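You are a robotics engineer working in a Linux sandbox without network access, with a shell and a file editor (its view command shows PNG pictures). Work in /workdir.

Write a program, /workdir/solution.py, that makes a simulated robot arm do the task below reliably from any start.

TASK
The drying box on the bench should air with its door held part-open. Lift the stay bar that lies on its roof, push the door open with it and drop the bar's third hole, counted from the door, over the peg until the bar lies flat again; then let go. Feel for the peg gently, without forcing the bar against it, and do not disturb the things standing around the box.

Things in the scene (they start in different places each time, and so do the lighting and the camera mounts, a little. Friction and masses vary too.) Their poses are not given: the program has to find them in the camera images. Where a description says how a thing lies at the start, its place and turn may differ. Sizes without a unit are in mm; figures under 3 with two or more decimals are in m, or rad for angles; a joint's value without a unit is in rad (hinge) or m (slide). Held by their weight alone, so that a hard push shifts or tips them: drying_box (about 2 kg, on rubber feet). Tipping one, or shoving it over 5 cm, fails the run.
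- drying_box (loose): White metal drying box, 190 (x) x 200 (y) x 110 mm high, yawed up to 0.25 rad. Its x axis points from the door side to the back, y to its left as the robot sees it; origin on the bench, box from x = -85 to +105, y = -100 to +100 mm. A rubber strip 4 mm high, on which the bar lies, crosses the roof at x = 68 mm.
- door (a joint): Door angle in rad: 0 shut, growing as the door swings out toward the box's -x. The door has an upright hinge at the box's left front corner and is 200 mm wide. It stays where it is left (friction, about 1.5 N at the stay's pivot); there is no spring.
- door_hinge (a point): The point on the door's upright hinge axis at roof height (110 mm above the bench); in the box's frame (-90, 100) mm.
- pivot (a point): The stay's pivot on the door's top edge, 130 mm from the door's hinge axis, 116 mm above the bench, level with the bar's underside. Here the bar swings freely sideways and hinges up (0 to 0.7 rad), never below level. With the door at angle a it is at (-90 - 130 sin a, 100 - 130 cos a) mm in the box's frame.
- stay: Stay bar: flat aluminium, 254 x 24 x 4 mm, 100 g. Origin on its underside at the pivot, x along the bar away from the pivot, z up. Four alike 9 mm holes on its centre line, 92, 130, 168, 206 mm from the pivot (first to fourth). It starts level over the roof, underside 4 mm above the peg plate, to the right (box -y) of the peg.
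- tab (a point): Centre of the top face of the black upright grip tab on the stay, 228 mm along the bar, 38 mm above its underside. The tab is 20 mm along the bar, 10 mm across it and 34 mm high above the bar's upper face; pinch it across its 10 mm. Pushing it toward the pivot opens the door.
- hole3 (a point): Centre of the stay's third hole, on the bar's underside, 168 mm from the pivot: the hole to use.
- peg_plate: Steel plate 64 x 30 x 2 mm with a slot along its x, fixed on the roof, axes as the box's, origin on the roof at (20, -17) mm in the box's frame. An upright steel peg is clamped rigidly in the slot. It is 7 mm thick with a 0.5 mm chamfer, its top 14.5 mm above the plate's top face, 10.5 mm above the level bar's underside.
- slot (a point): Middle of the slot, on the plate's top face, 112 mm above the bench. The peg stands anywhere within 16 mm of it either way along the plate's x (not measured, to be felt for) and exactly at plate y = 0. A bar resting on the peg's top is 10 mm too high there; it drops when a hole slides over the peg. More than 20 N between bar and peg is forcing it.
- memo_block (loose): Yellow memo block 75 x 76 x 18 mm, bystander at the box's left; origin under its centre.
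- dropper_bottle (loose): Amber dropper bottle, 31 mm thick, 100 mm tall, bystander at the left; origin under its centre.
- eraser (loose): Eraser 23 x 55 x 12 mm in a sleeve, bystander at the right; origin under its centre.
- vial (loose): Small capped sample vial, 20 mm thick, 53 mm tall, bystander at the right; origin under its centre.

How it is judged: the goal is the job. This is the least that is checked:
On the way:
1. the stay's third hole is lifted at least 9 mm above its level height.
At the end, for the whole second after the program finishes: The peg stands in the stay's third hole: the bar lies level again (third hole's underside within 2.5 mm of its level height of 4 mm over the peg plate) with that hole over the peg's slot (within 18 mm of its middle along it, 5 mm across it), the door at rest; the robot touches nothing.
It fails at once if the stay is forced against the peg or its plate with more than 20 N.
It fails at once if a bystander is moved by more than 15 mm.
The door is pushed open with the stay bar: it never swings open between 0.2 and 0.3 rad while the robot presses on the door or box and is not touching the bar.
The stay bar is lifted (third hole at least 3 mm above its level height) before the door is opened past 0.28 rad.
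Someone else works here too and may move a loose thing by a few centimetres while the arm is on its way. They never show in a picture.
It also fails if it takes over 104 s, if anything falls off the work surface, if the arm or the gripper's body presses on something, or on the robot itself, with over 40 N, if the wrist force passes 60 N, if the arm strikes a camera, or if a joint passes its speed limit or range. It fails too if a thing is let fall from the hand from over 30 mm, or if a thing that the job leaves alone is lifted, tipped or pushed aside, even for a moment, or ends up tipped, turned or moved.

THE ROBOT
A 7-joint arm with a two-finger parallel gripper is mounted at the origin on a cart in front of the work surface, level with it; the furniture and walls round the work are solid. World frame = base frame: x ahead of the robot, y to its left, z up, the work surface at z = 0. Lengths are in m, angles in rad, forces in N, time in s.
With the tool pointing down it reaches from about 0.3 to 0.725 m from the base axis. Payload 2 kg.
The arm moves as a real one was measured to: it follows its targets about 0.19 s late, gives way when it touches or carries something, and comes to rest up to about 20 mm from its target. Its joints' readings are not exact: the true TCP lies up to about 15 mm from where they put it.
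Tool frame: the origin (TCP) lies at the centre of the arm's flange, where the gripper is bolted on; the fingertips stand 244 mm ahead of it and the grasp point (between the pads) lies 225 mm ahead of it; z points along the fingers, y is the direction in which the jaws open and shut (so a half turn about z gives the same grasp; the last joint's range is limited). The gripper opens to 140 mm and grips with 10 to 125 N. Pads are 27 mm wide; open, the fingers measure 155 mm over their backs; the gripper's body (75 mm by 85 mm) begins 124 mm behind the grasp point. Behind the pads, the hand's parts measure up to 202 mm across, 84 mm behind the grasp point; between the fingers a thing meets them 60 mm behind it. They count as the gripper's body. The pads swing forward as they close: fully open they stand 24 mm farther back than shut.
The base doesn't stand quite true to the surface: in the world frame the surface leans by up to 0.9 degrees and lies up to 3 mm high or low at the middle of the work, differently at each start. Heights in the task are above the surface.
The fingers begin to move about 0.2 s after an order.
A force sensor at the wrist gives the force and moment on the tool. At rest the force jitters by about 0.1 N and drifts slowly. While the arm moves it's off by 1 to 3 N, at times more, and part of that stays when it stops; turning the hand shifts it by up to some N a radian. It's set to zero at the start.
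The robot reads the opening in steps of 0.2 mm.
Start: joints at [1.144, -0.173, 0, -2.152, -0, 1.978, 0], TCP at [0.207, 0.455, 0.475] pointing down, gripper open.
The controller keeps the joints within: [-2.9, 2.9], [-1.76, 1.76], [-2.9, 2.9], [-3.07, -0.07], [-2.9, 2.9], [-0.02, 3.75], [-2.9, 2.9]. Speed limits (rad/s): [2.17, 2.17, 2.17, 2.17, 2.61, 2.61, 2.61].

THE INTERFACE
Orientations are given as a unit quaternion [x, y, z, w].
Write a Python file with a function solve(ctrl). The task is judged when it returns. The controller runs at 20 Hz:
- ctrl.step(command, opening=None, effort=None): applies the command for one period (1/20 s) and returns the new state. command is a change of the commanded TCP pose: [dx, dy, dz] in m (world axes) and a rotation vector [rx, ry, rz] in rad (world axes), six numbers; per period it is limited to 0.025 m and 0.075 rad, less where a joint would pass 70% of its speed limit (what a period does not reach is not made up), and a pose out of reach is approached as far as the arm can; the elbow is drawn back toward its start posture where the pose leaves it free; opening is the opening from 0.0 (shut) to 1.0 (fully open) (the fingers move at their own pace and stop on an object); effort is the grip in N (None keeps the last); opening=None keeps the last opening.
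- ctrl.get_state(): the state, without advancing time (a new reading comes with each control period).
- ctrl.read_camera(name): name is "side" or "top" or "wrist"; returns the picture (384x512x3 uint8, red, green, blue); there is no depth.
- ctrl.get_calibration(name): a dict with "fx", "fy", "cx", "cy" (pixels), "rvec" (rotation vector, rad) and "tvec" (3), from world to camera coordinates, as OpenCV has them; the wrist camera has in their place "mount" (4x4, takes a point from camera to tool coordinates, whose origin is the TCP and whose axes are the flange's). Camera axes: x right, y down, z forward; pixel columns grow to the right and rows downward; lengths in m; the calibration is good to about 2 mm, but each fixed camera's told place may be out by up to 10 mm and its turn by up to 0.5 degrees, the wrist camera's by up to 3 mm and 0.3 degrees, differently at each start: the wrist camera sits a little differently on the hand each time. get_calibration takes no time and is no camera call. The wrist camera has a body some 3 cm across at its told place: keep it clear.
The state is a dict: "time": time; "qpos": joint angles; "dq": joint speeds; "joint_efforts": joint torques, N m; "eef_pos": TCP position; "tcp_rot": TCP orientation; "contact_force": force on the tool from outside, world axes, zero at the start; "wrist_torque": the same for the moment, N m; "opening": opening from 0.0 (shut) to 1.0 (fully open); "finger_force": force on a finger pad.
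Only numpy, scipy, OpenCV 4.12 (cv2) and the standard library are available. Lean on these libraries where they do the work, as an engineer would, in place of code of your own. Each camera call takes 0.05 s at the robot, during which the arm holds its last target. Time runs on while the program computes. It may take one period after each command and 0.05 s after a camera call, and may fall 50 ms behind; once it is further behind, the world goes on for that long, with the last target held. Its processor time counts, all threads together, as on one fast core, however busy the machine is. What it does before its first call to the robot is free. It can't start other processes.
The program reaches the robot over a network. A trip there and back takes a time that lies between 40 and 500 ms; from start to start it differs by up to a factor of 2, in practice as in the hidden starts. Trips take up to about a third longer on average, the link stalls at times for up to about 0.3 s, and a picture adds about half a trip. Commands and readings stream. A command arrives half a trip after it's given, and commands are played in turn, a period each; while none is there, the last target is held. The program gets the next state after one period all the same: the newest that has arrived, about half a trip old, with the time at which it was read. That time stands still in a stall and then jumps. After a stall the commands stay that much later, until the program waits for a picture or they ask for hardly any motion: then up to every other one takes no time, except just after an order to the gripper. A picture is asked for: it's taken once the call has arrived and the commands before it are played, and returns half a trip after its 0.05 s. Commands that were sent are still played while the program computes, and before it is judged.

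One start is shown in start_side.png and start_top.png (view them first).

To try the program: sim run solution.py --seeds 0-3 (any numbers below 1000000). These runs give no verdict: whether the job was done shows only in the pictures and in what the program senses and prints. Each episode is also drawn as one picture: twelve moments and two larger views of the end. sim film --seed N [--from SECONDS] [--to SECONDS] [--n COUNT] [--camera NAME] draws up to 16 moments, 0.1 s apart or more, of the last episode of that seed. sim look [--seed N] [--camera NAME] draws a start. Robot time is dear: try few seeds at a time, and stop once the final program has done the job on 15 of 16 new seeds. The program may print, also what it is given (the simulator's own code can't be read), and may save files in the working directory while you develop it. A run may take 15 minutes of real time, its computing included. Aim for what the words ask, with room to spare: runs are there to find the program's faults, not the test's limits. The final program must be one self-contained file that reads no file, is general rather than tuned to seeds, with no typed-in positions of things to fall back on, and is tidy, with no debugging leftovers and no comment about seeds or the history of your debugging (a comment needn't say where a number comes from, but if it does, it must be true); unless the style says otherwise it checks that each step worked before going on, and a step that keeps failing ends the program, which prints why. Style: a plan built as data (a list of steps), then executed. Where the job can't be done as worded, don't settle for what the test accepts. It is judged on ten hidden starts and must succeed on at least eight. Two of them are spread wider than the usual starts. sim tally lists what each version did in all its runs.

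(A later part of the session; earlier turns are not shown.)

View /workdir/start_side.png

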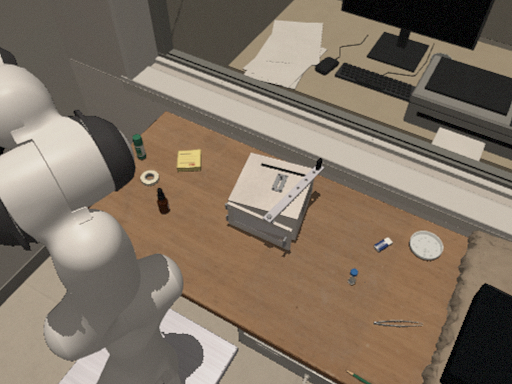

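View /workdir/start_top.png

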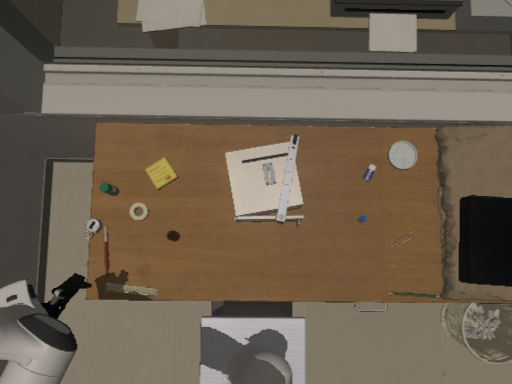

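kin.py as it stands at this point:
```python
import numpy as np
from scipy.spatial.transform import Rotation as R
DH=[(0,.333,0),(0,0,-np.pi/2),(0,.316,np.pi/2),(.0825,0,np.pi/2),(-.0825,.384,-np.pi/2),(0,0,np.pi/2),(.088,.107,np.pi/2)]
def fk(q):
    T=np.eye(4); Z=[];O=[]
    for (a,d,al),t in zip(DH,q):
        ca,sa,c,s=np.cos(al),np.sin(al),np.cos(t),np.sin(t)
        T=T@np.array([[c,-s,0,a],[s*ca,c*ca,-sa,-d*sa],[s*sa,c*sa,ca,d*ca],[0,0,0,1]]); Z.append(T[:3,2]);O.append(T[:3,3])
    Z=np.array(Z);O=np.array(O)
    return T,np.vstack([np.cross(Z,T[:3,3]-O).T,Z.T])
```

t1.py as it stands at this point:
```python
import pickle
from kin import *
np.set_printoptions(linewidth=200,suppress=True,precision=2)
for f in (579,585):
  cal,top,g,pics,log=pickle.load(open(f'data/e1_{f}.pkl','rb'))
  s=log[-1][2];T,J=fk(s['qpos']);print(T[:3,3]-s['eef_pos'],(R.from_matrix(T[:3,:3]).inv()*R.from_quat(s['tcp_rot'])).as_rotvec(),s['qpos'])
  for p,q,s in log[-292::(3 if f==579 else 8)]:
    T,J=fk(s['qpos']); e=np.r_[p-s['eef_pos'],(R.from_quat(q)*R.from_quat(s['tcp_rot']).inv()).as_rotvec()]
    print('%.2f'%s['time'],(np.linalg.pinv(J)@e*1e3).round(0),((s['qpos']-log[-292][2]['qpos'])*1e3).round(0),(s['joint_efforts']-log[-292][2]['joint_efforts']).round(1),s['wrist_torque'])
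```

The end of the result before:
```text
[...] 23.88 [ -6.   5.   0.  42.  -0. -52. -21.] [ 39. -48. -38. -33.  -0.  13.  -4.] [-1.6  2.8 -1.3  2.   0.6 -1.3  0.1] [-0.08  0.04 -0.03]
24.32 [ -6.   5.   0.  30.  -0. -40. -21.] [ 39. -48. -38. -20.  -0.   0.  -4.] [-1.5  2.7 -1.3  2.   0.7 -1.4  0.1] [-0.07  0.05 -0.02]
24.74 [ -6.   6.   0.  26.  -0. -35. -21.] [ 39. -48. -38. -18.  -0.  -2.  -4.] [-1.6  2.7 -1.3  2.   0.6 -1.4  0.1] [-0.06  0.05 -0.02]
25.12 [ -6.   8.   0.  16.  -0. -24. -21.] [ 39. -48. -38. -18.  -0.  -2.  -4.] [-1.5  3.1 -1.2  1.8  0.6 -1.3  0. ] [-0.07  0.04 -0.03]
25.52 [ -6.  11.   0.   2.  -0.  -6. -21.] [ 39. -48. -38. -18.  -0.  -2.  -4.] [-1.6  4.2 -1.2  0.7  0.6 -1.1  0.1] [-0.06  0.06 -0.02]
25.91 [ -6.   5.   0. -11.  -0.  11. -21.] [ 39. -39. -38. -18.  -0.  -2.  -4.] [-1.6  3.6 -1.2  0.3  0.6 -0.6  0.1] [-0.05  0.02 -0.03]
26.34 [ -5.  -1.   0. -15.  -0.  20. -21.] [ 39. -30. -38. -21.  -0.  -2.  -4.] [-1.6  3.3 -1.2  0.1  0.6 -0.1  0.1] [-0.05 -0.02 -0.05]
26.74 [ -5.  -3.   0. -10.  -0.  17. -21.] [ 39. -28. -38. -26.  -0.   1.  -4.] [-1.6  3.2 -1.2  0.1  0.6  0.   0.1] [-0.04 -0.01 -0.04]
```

```bash
cd /workdir; cat > t2.py <<'E'
import pickle
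from kin import *
from scipy.optimize import least_squares
np.set_printoptions(linewidth=200,suppress=True,precision=2)
# tau = g(q) + (Kq+J'KxJ) e - (Dq+J'DxJ) dq, command delayed and low-passed
for f in (579,573,585):
  cal,top,g,pics,log=pickle.load(open(f'data/e1_{f}.pkl','rb'))
  L=log[-275:]
  t=np.array([l[2]['time'] for l in L]); tc=np.arange(len(L))*.05; tc=tc+np.median(t-tc)
  P=np.array([l[0] for l in L]); Q=np.array([l[2]['qpos'] for l in L]); DQ=np.array([l[2]['dq'] for l in L]); TA=np.array([l[2]['joint_efforts'] for l in L])
  Js=np.array([fk(q)[1] for q in Q]); Jp=np.linalg.pinv(Js); E=np.array([l[2]['eef_pos'] for l in L])
  er=np.array([(R.from_quat(l[1])*R.from_quat(l[2]['tcp_rot']).inv()).as_rotvec() for l in L])
  G=np.c_[np.ones(len(L)),Q[:,[1,3,5]]-Q[0,[1,3,5]]]
  def model(x):
    Kq=np.array([40,30,50,25,35,25,10])*x[1]; Dq=np.array([4,6,5,5,3,2,1])*x[2]
    e=np.c_[np.array([np.interp(t-x[0],tc,P[:,i]) for i in range(3)]).T-E,er]
    v=np.einsum('nij,nj->ni',Js,DQ)
    return Kq*np.einsum('nij,nj->ni',Jp,e)-Dq*DQ+np.einsum('nij,ni->nj',Js,e*np.repeat(x[3:5],3)-v*np.repeat([x[5],2],3))
  def res(x):
    r=(TA-model(x))[:,[1,3,5,6]]; return (r-G@np.linalg.lstsq(G,r,rcond=None)[0]).ravel()
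  o=least_squares(res,[.3,1,1,400,15,37],x_scale=[.1,1,1,100,5,10]); print(o.x,np.std(o.fun))
  m=model(o.x); print(' model torque range',np.percentile(m,3,axis=0),np.percentile(m,97,axis=0))
  for j in range(7):
    v=np.gradient(Q[:,j])/.05
    print('  j',j+1,[round(float(np.median(m[k,j])),2) if k.any() else None for k in (v>.008,v<-.008)])
E
python3 t2.py
cat > vis.py <<'E'
import cv2
import numpy as np
from scipy.optimize import least_squares
from scipy.spatial.transform import Rotation

MM = 1e-3

# ---------------------------------------------------------------- geometry

ROOF_X, ROOF_Y, ROOF_Z = (-85 * MM, 105 * MM), (-100 * MM, 100 * MM), 110 * MM
STRIP_X, STRIP_Y = (65 * MM, 71 * MM), (-96 * MM, 52 * MM)
HINGE = np.array([-90, 100]) * MM
DOOR_ARM = 130 * MM                      # hinge axis to the stay's pivot
LEVEL_Z = 116 * MM                       # underside of the level bar
SLOT = np.array([20, -17, 112]) * MM
PLATE_HALF = np.array([32, 15]) * MM
SLOT_HALF = np.array([22, 2.6]) * MM
PEG_RANGE = 16 * MM
COLLAR_RADIUS = 6.5 * MM                 # the peg's foot, which hides part of the slot
BAR_X, BAR_HALF_WIDTH, BAR_THICK = (-12 * MM, 242 * MM), 12 * MM, 4 * MM
HOLES = np.array([92, 130, 168, 206]) * MM
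HOLE3 = np.array([HOLES[2], 0, 0])
TAB_X, TAB_Y, TAB_TOP = (218 * MM, 238 * MM), (-5 * MM, 5 * MM), 38 * MM


def pose(rotation=np.eye(3), position=(0, 0, 0)):
    matrix = np.eye(4)
    matrix[:3, :3], matrix[:3, 3] = rotation, position
    return matrix


def turn(rotvec):
    return cv2.Rodrigues(np.asarray(rotvec, float))[0]


def rotvec_of(rotation):
    return Rotation.from_matrix(rotation).as_rotvec()


def apply(matrix, points):
    return np.asarray(points) @ matrix[:3, :3].T + matrix[:3, 3]


def pivot_at(door):
    return np.array([HINGE[0] - DOOR_ARM * np.sin(door), HINGE[1] - DOOR_ARM * np.cos(door), LEVEL_Z])


def bar_in_box(joints):
    """Pose of the bar for joints = (door angle, swing from the box's x, lift angle)."""
    door, swing, lift = joints
    return pose(turn([0, 0, swing]) @ turn([0, -lift, 0]), pivot_at(door))


# ------------------------------------------------------------------ vision

METAL, UNWOODEN, DARK = range(3)         # picture channels, each high on the part it marks
FULL_STEP = np.array([0.008, 0.05, 0.25])  # slope per pixel of a clear edge in each channel


def rectangle(xs, ys, spacing, inset=1.5 * MM):
    """Rows (x, y, outward normal) along the sides of a rectangle."""
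    rows = []
    for side, sign in ((0, -1), (1, 1)):
        for span, row in ((ys, lambda t: (xs[side], t, sign, 0)), (xs, lambda t: (t, ys[side], 0, sign))):
            count = int((span[1] - span[0]) / spacing) + 2
            rows += [row(t) for t in np.linspace(span[0] + inset, span[1] - inset, count)]
    return np.array(rows)


def hole_rim(x, radius=4.5 * MM, count=12):
    angles = np.arange(count) * 2 * np.pi / count
    out = np.c_[np.cos(angles), np.sin(angles)]
    return np.c_[out * radius + [x, 0], -out]


def outline_model():
    """Points on the outlines of the upright-sided parts, with what tells each from its background."""
    def around_slot(half):
        return SLOT[0] + half[0] * np.array([-1, 1]), SLOT[1] + half[1] * np.array([-1, 1])

    roof = rectangle(ROOF_X, ROOF_Y, 6 * MM, 6 * MM)
    bar = rectangle((25 * MM, BAR_X[1]), (-BAR_HALF_WIDTH, BAR_HALF_WIDTH), 4 * MM)
    parts = [  # name, outline, bottom, top, channel
        ("roof", roof[roof[:, 2] >= 0], 0, ROOF_Z, UNWOODEN),
        ("strip", rectangle(STRIP_X, STRIP_Y, 4 * MM), ROOF_Z, ROOF_Z + 4 * MM, DARK),
        ("plate", rectangle(*around_slot(PLATE_HALF), 3 * MM), ROOF_Z, SLOT[2], METAL),
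        ("bar", bar[bar[:, 2] >= 0], 0, BAR_THICK, METAL),
        ("holes", np.vstack([hole_rim(x) for x in HOLES]), 0, BAR_THICK, METAL),
        ("tab", rectangle(TAB_X, TAB_Y, 2 * MM), BAR_THICK, TAB_TOP, DARK),
    ]
    return np.rec.fromrecords(
        [(name, name in ("bar", "holes", "tab"), row[:2], row[2:], bottom, top, channel)
         for name, outline, bottom, top, channel in parts for row in outline],
        dtype=[("part", "U5"), ("on_bar", bool), ("xy", float, 2), ("normal", float, 2),
               ("bottom", float), ("top", float), ("channel", int)])


OUTLINE = outline_model()


def sample(layer, pixels):
    """Bilinear samples of a picture at an array of pixels; NaN outside the picture."""
    return cv2.remap(layer, np.atleast_2d(pixels.T).T.astype(np.float32) if pixels.ndim > 2
                     else pixels[None].astype(np.float32), None, cv2.INTER_LINEAR,
                     borderValue=np.nan).reshape(pixels.shape[:-1])


class View:
    """A picture with its camera pose. Log colour ratios hardly change across shadows."""

    def __init__(self, image, calibration, camera):
        self.camera, self.from_world = camera, np.linalg.inv(camera)
        self.focal = np.array([calibration["fx"], calibration["fy"]])
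        self.centre = np.array([calibration["cx"], calibration["cy"]])
        smooth = cv2.GaussianBlur(image.astype(np.float32), (0, 0), 0.7)
        red, green, blue = cv2.split(np.log(smooth + 8))
        self.warm, self.magenta = red - blue, (red + blue) / 2 - green
        self.dark = -np.sqrt(smooth[..., 1]) / 4
        self.black = cv2.dilate((smooth.max(2) < 50).astype(np.float32), np.ones((3, 3)))

    def project(self, points, frame=np.eye(4)):
        seen = apply(self.from_world @ frame, points)
        return seen[..., :2] / seen[..., 2:] * self.focal + self.centre

    def channels(self, box):
        grid = np.mgrid[-0.07:0.09:9j, -0.09:0.09:9j, ROOF_Z:ROOF_Z:1j].reshape(3, -1).T
        roof_warm = np.nanmedian(sample(self.warm, self.project(grid, box)))
        wood = np.clip(self.warm - roof_warm - 0.15, 0, 0.15)
        return self.magenta - 0.25 * wood, -self.warm, self.dark


def search_box(view, xs, ys, roof_z):
    """Coarse pose of the box: correlate a plan view at roof height with the roof and its strip."""
    cell, half = 3 * MM, 46
    xs, ys = (np.arange(low - half * cell, high + half * cell, cell) for low, high in (xs, ys))
    pixels = view.project(np.dstack([*np.meshgrid(xs, ys, indexing="ij"), np.full((len(xs), len(ys)), roof_z)]))
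    warm, dark, black = (sample(layer, pixels) for layer in (view.warm, view.dark, view.black))
    warm = np.where(np.isnan(warm) | (black > 0), np.nanmean(warm), warm).astype(np.float32)
    dark = np.nan_to_num(dark, nan=np.nanmean(dark))
    lines = cv2.morphologyEx(dark, cv2.MORPH_TOPHAT, np.ones((5, 1)))
    u, v = np.mgrid[-half:half + 1, -half:half + 1] * cell
    best = (-np.inf, None)
    for yaw in np.arange(-0.54, 0.55, 0.03):
        x, y = np.cos(yaw) * u + np.sin(yaw) * v, np.cos(yaw) * v - np.sin(yaw) * u
        roof = (x > ROOF_X[0]) & (x < ROOF_X[1]) & (abs(y) < ROOF_Y[1])
        strip = (abs(x - np.mean(STRIP_X)) < 5 * MM) & (y > STRIP_Y[0]) & (y < STRIP_Y[1])
        score = sum(cv2.matchTemplate(layer, shape.astype(np.float32), cv2.TM_CCOEFF_NORMED)
                    for layer, shape in ((-warm, roof), (lines, strip))) / 2
        _, top, _, (column, row) = cv2.minMaxLoc(score)
        if top > best[0]:
            best = top, pose(turn([0, 0, yaw]), [xs[row + half], ys[column + half], roof_z - ROOF_Z])
    return best


def search_bar(view, box):
    """Coarse joints of the level bar: the best contrast across its sides, holes and tab."""
    door, swing = (grid.reshape(-1, 1) for grid in np.mgrid[-0.02:0.66:0.012, -0.9:0.15:0.007])
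    edges = OUTLINE[OUTLINE.on_bar][::2]
    channels = view.channels(box)

    def level(xy, z):
        x = HINGE[0] - DOOR_ARM * np.sin(door) + xy[:, 0] * np.cos(swing) - xy[:, 1] * np.sin(swing)
        y = HINGE[1] - DOOR_ARM * np.cos(door) + xy[:, 0] * np.sin(swing) + xy[:, 1] * np.cos(swing)
        return view.project(np.dstack([x, y, np.broadcast_to(LEVEL_Z + z, x.shape)]), box)

    score = 0
    for channel in (METAL, DARK):
        part = edges[edges.channel == channel]
        inner, outer = (sample(channels[channel], level(part.xy + side * part.normal, part.top))
                        for side in (-2.5 * MM, 2.5 * MM))
        score = score + np.nansum(np.clip((inner - outer) / (3 * FULL_STEP[channel]), -1, 1), axis=1)
    best = np.argmax(score)
    return np.array([door[best, 0], swing[best, 0], 0.0])


def sight_on_plane(eye, points, z):
    """Where the lines from the eye to the points cross the plane at height z."""
    return (eye + (points - eye) * ((z - eye[2]) / (points[:, 2:] - eye[2])))[:, :2]


def visible_outline(view, box, joints, parts):
    """The outline points that should show, each on the rim (top or bottom) that forms the silhouette."""
    edges = OUTLINE[np.isin(OUTLINE.part, parts)]
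    bar = bar_in_box(joints)
    to_bar = np.linalg.inv(bar)
    eye = apply(np.linalg.inv(box), view.camera[:3, 3])
    eye_in_bar = apply(to_bar, eye)
    eyes = np.where(edges.on_bar[:, None], eye_in_bar, eye)
    side_shows = np.sum((eyes[:, :2] - edges.xy) * edges.normal, axis=1) > 0
    points = np.c_[edges.xy, np.where(side_shows, edges.bottom, edges.top)]
    hidden = side_shows & (edges.part == "roof")
    if "bar" in parts:
        crossing = sight_on_plane(eye_in_bar, apply(to_bar, points), BAR_THICK / 2)
        hidden |= ~edges.on_bar & (abs(crossing[:, 1]) < BAR_HALF_WIDTH + 2 * MM) & (crossing[:, 0] < BAR_X[1] + 3 * MM)
        crossing = sight_on_plane(eye, apply(bar, points), SLOT[2])
        hidden |= edges.on_bar & np.all(abs(crossing - SLOT[:2]) < PLATE_HALF + 2 * MM, axis=1)
    return edges[~hidden], points[~hidden]


def project_outline(view, box, joints, edges, points):
    return view.project(np.where(edges.on_bar[:, None], apply(bar_in_box(joints), points), points), box)


def find_edges(view, channels, box, joints, edges, points, reach):
    """Search across each outline point: the pixel found, the search direction, and a weight.

    The weight is NaN where the point cannot be seen and 0 where it shows no edge.
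    """
    pixels = project_outline(view, box, joints, edges, points)
    tangent = np.c_[-edges.normal[:, 1], edges.normal[:, 0], np.zeros(len(edges))]
    along = project_outline(view, box, joints, edges, points + MM * tangent) - pixels
    along /= np.linalg.norm(along, axis=1, keepdims=True)
    across = np.c_[-along[:, 1], along[:, 0]]
    offsets = np.arange(-reach - 1, reach + 1.1, 0.5)
    lines = pixels[:, None] + offsets[:, None] * across[:, None]
    profile = np.zeros(lines.shape[:2])
    for channel, layer in enumerate(channels):
        rows = edges.channel == channel
        if rows.any():
            profile[rows] = np.mean([sample(layer, lines[rows] + shift * along[rows, None])
                                     for shift in (-1, 0, 1)], axis=0)
    unseen = np.isnan(profile).any(1) | ((edges.channel != DARK) & (sample(view.black, lines) > 0).any(1))
    slope = np.nan_to_num(profile[:, :-2] - profile[:, 2:]) / FULL_STEP[edges.channel, None]
    peak = 1 + np.argmax(slope[:, 1:-1], axis=1)
    before, top, after = (slope[np.arange(len(peak)), peak + k] for k in (-1, 0, 1))
    offset = offsets[peak + 1] + 0.25 * (after - before) / np.maximum(2 * top - before - after, 1e-6)
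    weight = np.where((top > 0.35) & (top >= before) & (top >= after), np.minimum(top, 1), 0)
    offset = np.where(weight > 0, offset, 0)
    return pixels + offset[:, None] * across, across, np.where(unseen, np.nan, weight)


BOX_PARTS = ("roof", "strip", "plate")
HELD_PARTS = BOX_PARTS + ("bar", "holes")
ALL_PARTS = HELD_PARTS + ("tab",)


def fit_outline(view, box, joints, parts, reaches, lift_sigma=1e-4):
    """Refine the box's pose and the joints on the picture's edges.

    Also returns, for each part, the share of its visible outline that lies on an edge.
    """
    channels = view.channels(box)
    middle = pose(position=SLOT)
    sigma = np.array([0.03, 0.03, 0.01, 0.005, 0.005, 0.1, 0.1, 0.1, lift_sigma])

    def moved(x):
        return box @ middle @ pose(turn(x[3:6]), x[:3]) @ np.linalg.inv(middle), joints + x[6:]

    x = np.zeros(9)
    for reach in reaches:
        edges, points = visible_outline(view, *moved(x), parts)
        found, across, weight = find_edges(view, channels, *moved(x), edges, points, reach)

        def misses(x):
            return np.sum((project_outline(view, *moved(x), edges, points) - found) * across, axis=1)

        x = least_squares(lambda x: np.r_[np.nan_to_num(weight) * misses(x), 0.5 * x / sigma], x,
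                          loss="cauchy", f_scale=reach / 4, x_scale=sigma, ftol=1e-3, max_nfev=12).x
    on_edge = (weight > 0) & (abs(misses(x)) < 1)
    seen = {part: (edges.part == part) & ~np.isnan(weight) for part in parts}
    return *moved(x), {part: on_edge[rows].sum() / max(rows.sum(), 10) for part, rows in seen.items()}


def locate_peg(view, box):
    """Place of the peg along the slot, where its collar interrupts the roof's colour, and the match."""
    along = np.arange(-SLOT_HALF[0] + MM, SLOT_HALF[0] - MM, 0.25 * MM)
    grid = np.stack(np.broadcast_arrays(along, np.linspace(-1.2, 1.2, 5)[:, None] * MM, 0.0), axis=-1)
    profile = sample(view.magenta, view.project(SLOT + grid, box)).mean(0)
    places = np.arange(-PEG_RANGE - MM, PEG_RANGE + MM, 0.1 * MM)
    shapes = np.clip((COLLAR_RADIUS - abs(along - places[:, None])) / (2 * MM), -0.5, 0.5)
    match = np.nan_to_num(np.corrcoef(profile, shapes)[0, 1:])
    return places[np.argmax(match)], match.max()
E
cat > t3.py <<'E'
import pickle,time,sys
from vis import *
np.set_printoptions(linewidth=200,suppress=True,precision=3)
def tcp(s): return pose(Rotation.from_quat(s['tcp_rot']).as_matrix(),s['eef_pos'])
def overlay(im,v,box,j,parts,k=3):
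    o=cv2.resize(im[...,::-1],None,fx=k,fy=k,interpolation=cv2.INTER_CUBIC)
    e,p=visible_outline(v,box,j,parts)
    for u in project_outline(v,box,j,e,p): cv2.circle(o,tuple(int(t) for t in np.round((u+.5)*k-.5)),1,(0,0,255),-1)
    return o
if __name__=='__main__':
  ov=[];rect=[]
  for f in (579,573,585):
    cal,top,g,pics,log=pickle.load(open(f'data/e1_{f}.pkl','rb'))
    c=cal['top']; v=View(top,c,np.linalg.inv(pose(turn(c['rvec']),c['tvec'])))
    t=time.time();sc,box=search_box(v,(.35,.75),(-.35,.35),ROOF_Z); print('top',sc,box[:3,3],rotvec_of(box[:3,:3]),time.time()-t)
    for i,(n,im,s) in enumerate(pics):
        v=View(im,cal['wrist'],tcp(s)@cal['wrist']['mount']); t=time.time()
        if i==0:
            sc,box=search_box(v,box[0,3]+np.array([-.08,.08]),box[1,3]+np.array([-.08,.08]),ROOF_Z); print(' wrist',sc,box[:3,3])
            box,_,q=fit_outline(v,box,np.zeros(3),BOX_PARTS,(10,6,3)); j=search_bar(v,box); print(' ',j,time.time()-t)
        box,j,q=fit_outline(v,box,j,ALL_PARTS,(8,4,2,2))
        print(' ',n,box[:3,3]*1e3,rotvec_of(box[:3,:3]),j,{k:round(float(x),2) for k,x in q.items()},np.array(locate_peg(v,box))*[1e3,1],round(time.time()-t,2))
        if i in(0,2): ov.append(overlay(im,v,box,j,ALL_PARTS,2)[:560,250:1024])
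        if i==3:
            e,p=visible_outline(v,box,j,ALL_PARTS); fo,ac,w=find_edges(v,v.channels(box),box,j,e,p,4); r=np.sum((fo-project_outline(v,box,j,e,p))*ac,1)
            for part in ALL_PARTS:
                print('    ',part,[round(float(np.median(r[m])),2) if (m:=(e.part==part)&(w>0)&(e.normal@nn>.8)).any() else None for nn in ([1,0],[-1,0],[0,1],[0,-1])])
  cv2.imwrite('m.png',np.vstack([np.hstack(ov[i:i+2]) for i in (0,2,4)]))
E
python3 t3.py
```

View /workdir/m.png

```text
[  0.37   0.93   0.2  313.17  15.53  40.66] 0.10843014582858355
 model torque range [-0.81 -2.56 -0.5  -0.45 -0.75 -1.05 -0.49] [ 0.35  0.52  0.28  1.76 -0.06  0.65  0.59]
  j 1 [-0.04, -0.36]
  j 2 [0.19, -2.36]
  j 3 [None, -0.05]
  j 4 [1.52, -0.33]
  j 5 [None, None]
  j 6 [0.64, -1.02]
  j 7 [0.59, None]
[  0.31   0.79   0.78 366.53  17.54  38.02] 0.08750974691412874
 model torque range [-1.03 -2.67 -0.89 -0.48 -0.67 -0.8  -0.49] [ 0.59  0.29  0.44  1.78 -0.25  0.52  0.59]
  j 1 [0.47, -0.93]
  j 2 [0.02, -2.47]
  j 3 [None, -0.82]
  j 4 [1.53, -0.29]
  j 5 [None, None]
  j 6 [0.49, -0.79]
  j 7 [None, None]
[  0.32   0.74   0.7  373.02  17.99  38.13] 0.07987201753870525
 model torque range [-0.96 -2.61 -0.78 -0.21 -0.75 -0.76 -0.5 ] [ 0.6   0.32  0.39  1.74 -0.17  0.52  0.6 ]
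  j 1 [0.52, -0.88]
  j 2 [-0.01, -2.46]
  j 3 [None, -0.41]
  j 4 [1.49, -0.12]
  j 5 [None, None]
  j 6 [0.46, -0.74]
  j 7 [0.6, -0.48]
top 0.8179638385772705 [ 0.578 -0.014  0.   ] [ 0.    0.   -0.24] 0.0659780502319336
 wrist 0.7296732664108276 [ 0.585 -0.025  0.   ]
  [ 0.196 -0.459  0.   ] 0.2351055145263672
  view [583.51  -23.721  12.152] [-0.011 -0.016 -0.263] [ 0.184 -0.459  0.   ] {'roof': 1.0, 'strip': 0.9, 'plate': 1.0, 'bar': 0.93, 'holes': 0.62, 'tab': 0.79} [10.4    0.983] 0.26
  high [583.778 -25.028   9.129] [-0.015 -0.021 -0.262] [ 0.183 -0.462  0.   ] {'roof': 1.0, 'strip': 0.93, 'plate': 0.99, 'bar': 0.94, 'holes': 0.75, 'tab': 0.63} [10.3    0.977] 0.03
  pre [583.6   -24.793   8.381] [-0.014 -0.024 -0.258] [ 0.184 -0.461  0.   ] {'roof': 1.0, 'strip': 0.93, 'plate': 1.0, 'bar': 0.86, 'holes': 0.88, 'tab': 0.74} [10.3    0.976] 0.03
  fin [583.454 -23.56   11.34 ] [-0.016 -0.019 -0.26 ] [ 0.181 -0.46   0.   ] {'roof': 1.0, 'strip': 0.93, 'plate': 1.0, 'bar': 0.92, 'holes': 0.69, 'tab': 0.5} [10.2    0.988] 0.03
     roof [0.02, None, 0.02, -0.05]
     strip [0.32, 0.31, 2.83, -2.0]
     plate [-0.31, -0.39, -0.06, -0.03]
     bar [-0.5, None, 0.08, 0.18]
     holes [0.28, 1.14, 0.69, 0.52]
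     tab [-2.7, -0.83, -0.55, -1.47]
top 0.7816476225852966 [0.575 0.103 0.   ] [ 0.    0.   -0.21] 0.0593266487121582
 wrist 0.7322912216186523 [0.594 0.086 0.   ]
  [ 0.088 -0.319  0.   ] 0.18076372146606445
  view [591.527  85.931   8.682] [-0.017 -0.012 -0.228] [ 0.087 -0.317  0.   ] {'roof': 1.0, 'strip': 0.87, 'plate': 1.0, 'bar': 0.95, 'holes': 1.0, 'tab': 0.16} [3.6   0.981] 0.21
  high [590.967  85.84    6.914] [-0.02  -0.012 -0.229] [ 0.087 -0.314  0.   ] {'roof': 1.0, 'strip': 0.95, 'plate': 1.0, 'bar': 0.93, 'holes': 1.0, 'tab': 0.74} [3.5   0.992] 0.03
  pre [590.326  85.549   6.452] [-0.023 -0.011 -0.227] [ 0.087 -0.315  0.   ] {'roof': 1.0, 'strip': 0.96, 'plate': 1.0, 'bar': 0.94, 'holes': 1.0, 'tab': 0.68} [3.5   0.993] 0.03
  fin [590.693  86.187   7.815] [-0.022 -0.012 -0.226] [ 0.087 -0.317  0.   ] {'roof': 1.0, 'strip': 0.88, 'plate': 1.0, 'bar': 0.96, 'holes': 1.0, 'tab': 0.61} [3.2   0.926] 0.03
     roof [-0.25, None, 0.03, -0.13]
     strip [0.52, 0.31, 3.05, None]
     plate [0.05, -0.0, -0.07, -0.01]
     bar [0.52, None, 0.06, 0.12]
     holes [0.11, 0.17, 0.33, 0.12]
     tab [-1.78, -1.22, -0.47, -0.51]
top 0.8186150789260864 [ 0.587 -0.077  0.   ] [ 0.    0.   -0.12] 0.06409406661987305
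 wrist 0.7096915245056152 [ 0.594 -0.091  0.   ]
  [ 0.088 -0.417  0.   ] 0.17823219299316406
  view [593.9   -91.809   5.821] [-0.003 -0.012 -0.131] [ 0.084 -0.412  0.   ] {'roof': 1.0, 'strip': 0.88, 'plate': 0.96, 'bar': 0.64, 'holes': 0.6, 'tab': 0.76} [-14.2     0.908] 0.2
  high [595.604 -90.335   3.224] [-0.008 -0.017 -0.131] [ 0.088 -0.414  0.   ] {'roof': 1.0, 'strip': 0.96, 'plate': 0.97, 'bar': 0.7, 'holes': 0.73, 'tab': 0.68} [-14.6     0.995] 0.03
  pre [594.978 -92.029   2.728] [-0.013 -0.019 -0.129] [ 0.087 -0.414  0.   ] {'roof': 1.0, 'strip': 0.96, 'plate': 0.99, 'bar': 0.66, 'holes': 0.73, 'tab': 0.63} [-14.4     0.995] 0.03
  fin [593.721 -92.316   5.364] [-0.012 -0.014 -0.13 ] [ 0.088 -0.411  0.   ] {'roof': 1.0, 'strip': 0.96, 'plate': 1.0, 'bar': 0.7, 'holes': 0.96, 'tab': 0.5} [-14.3     0.988] 0.03
     roof [-0.03, None, 0.04, -0.06]
     strip [0.3, 0.23, 2.71, None]
     plate [-0.13, -0.02, -0.04, -0.04]
     bar [-0.15, None, 0.08, 0.19]
     holes [0.25, 0.2, 0.24, 0.06]
     tab [-1.91, -1.35, -0.85, -0.75]
```

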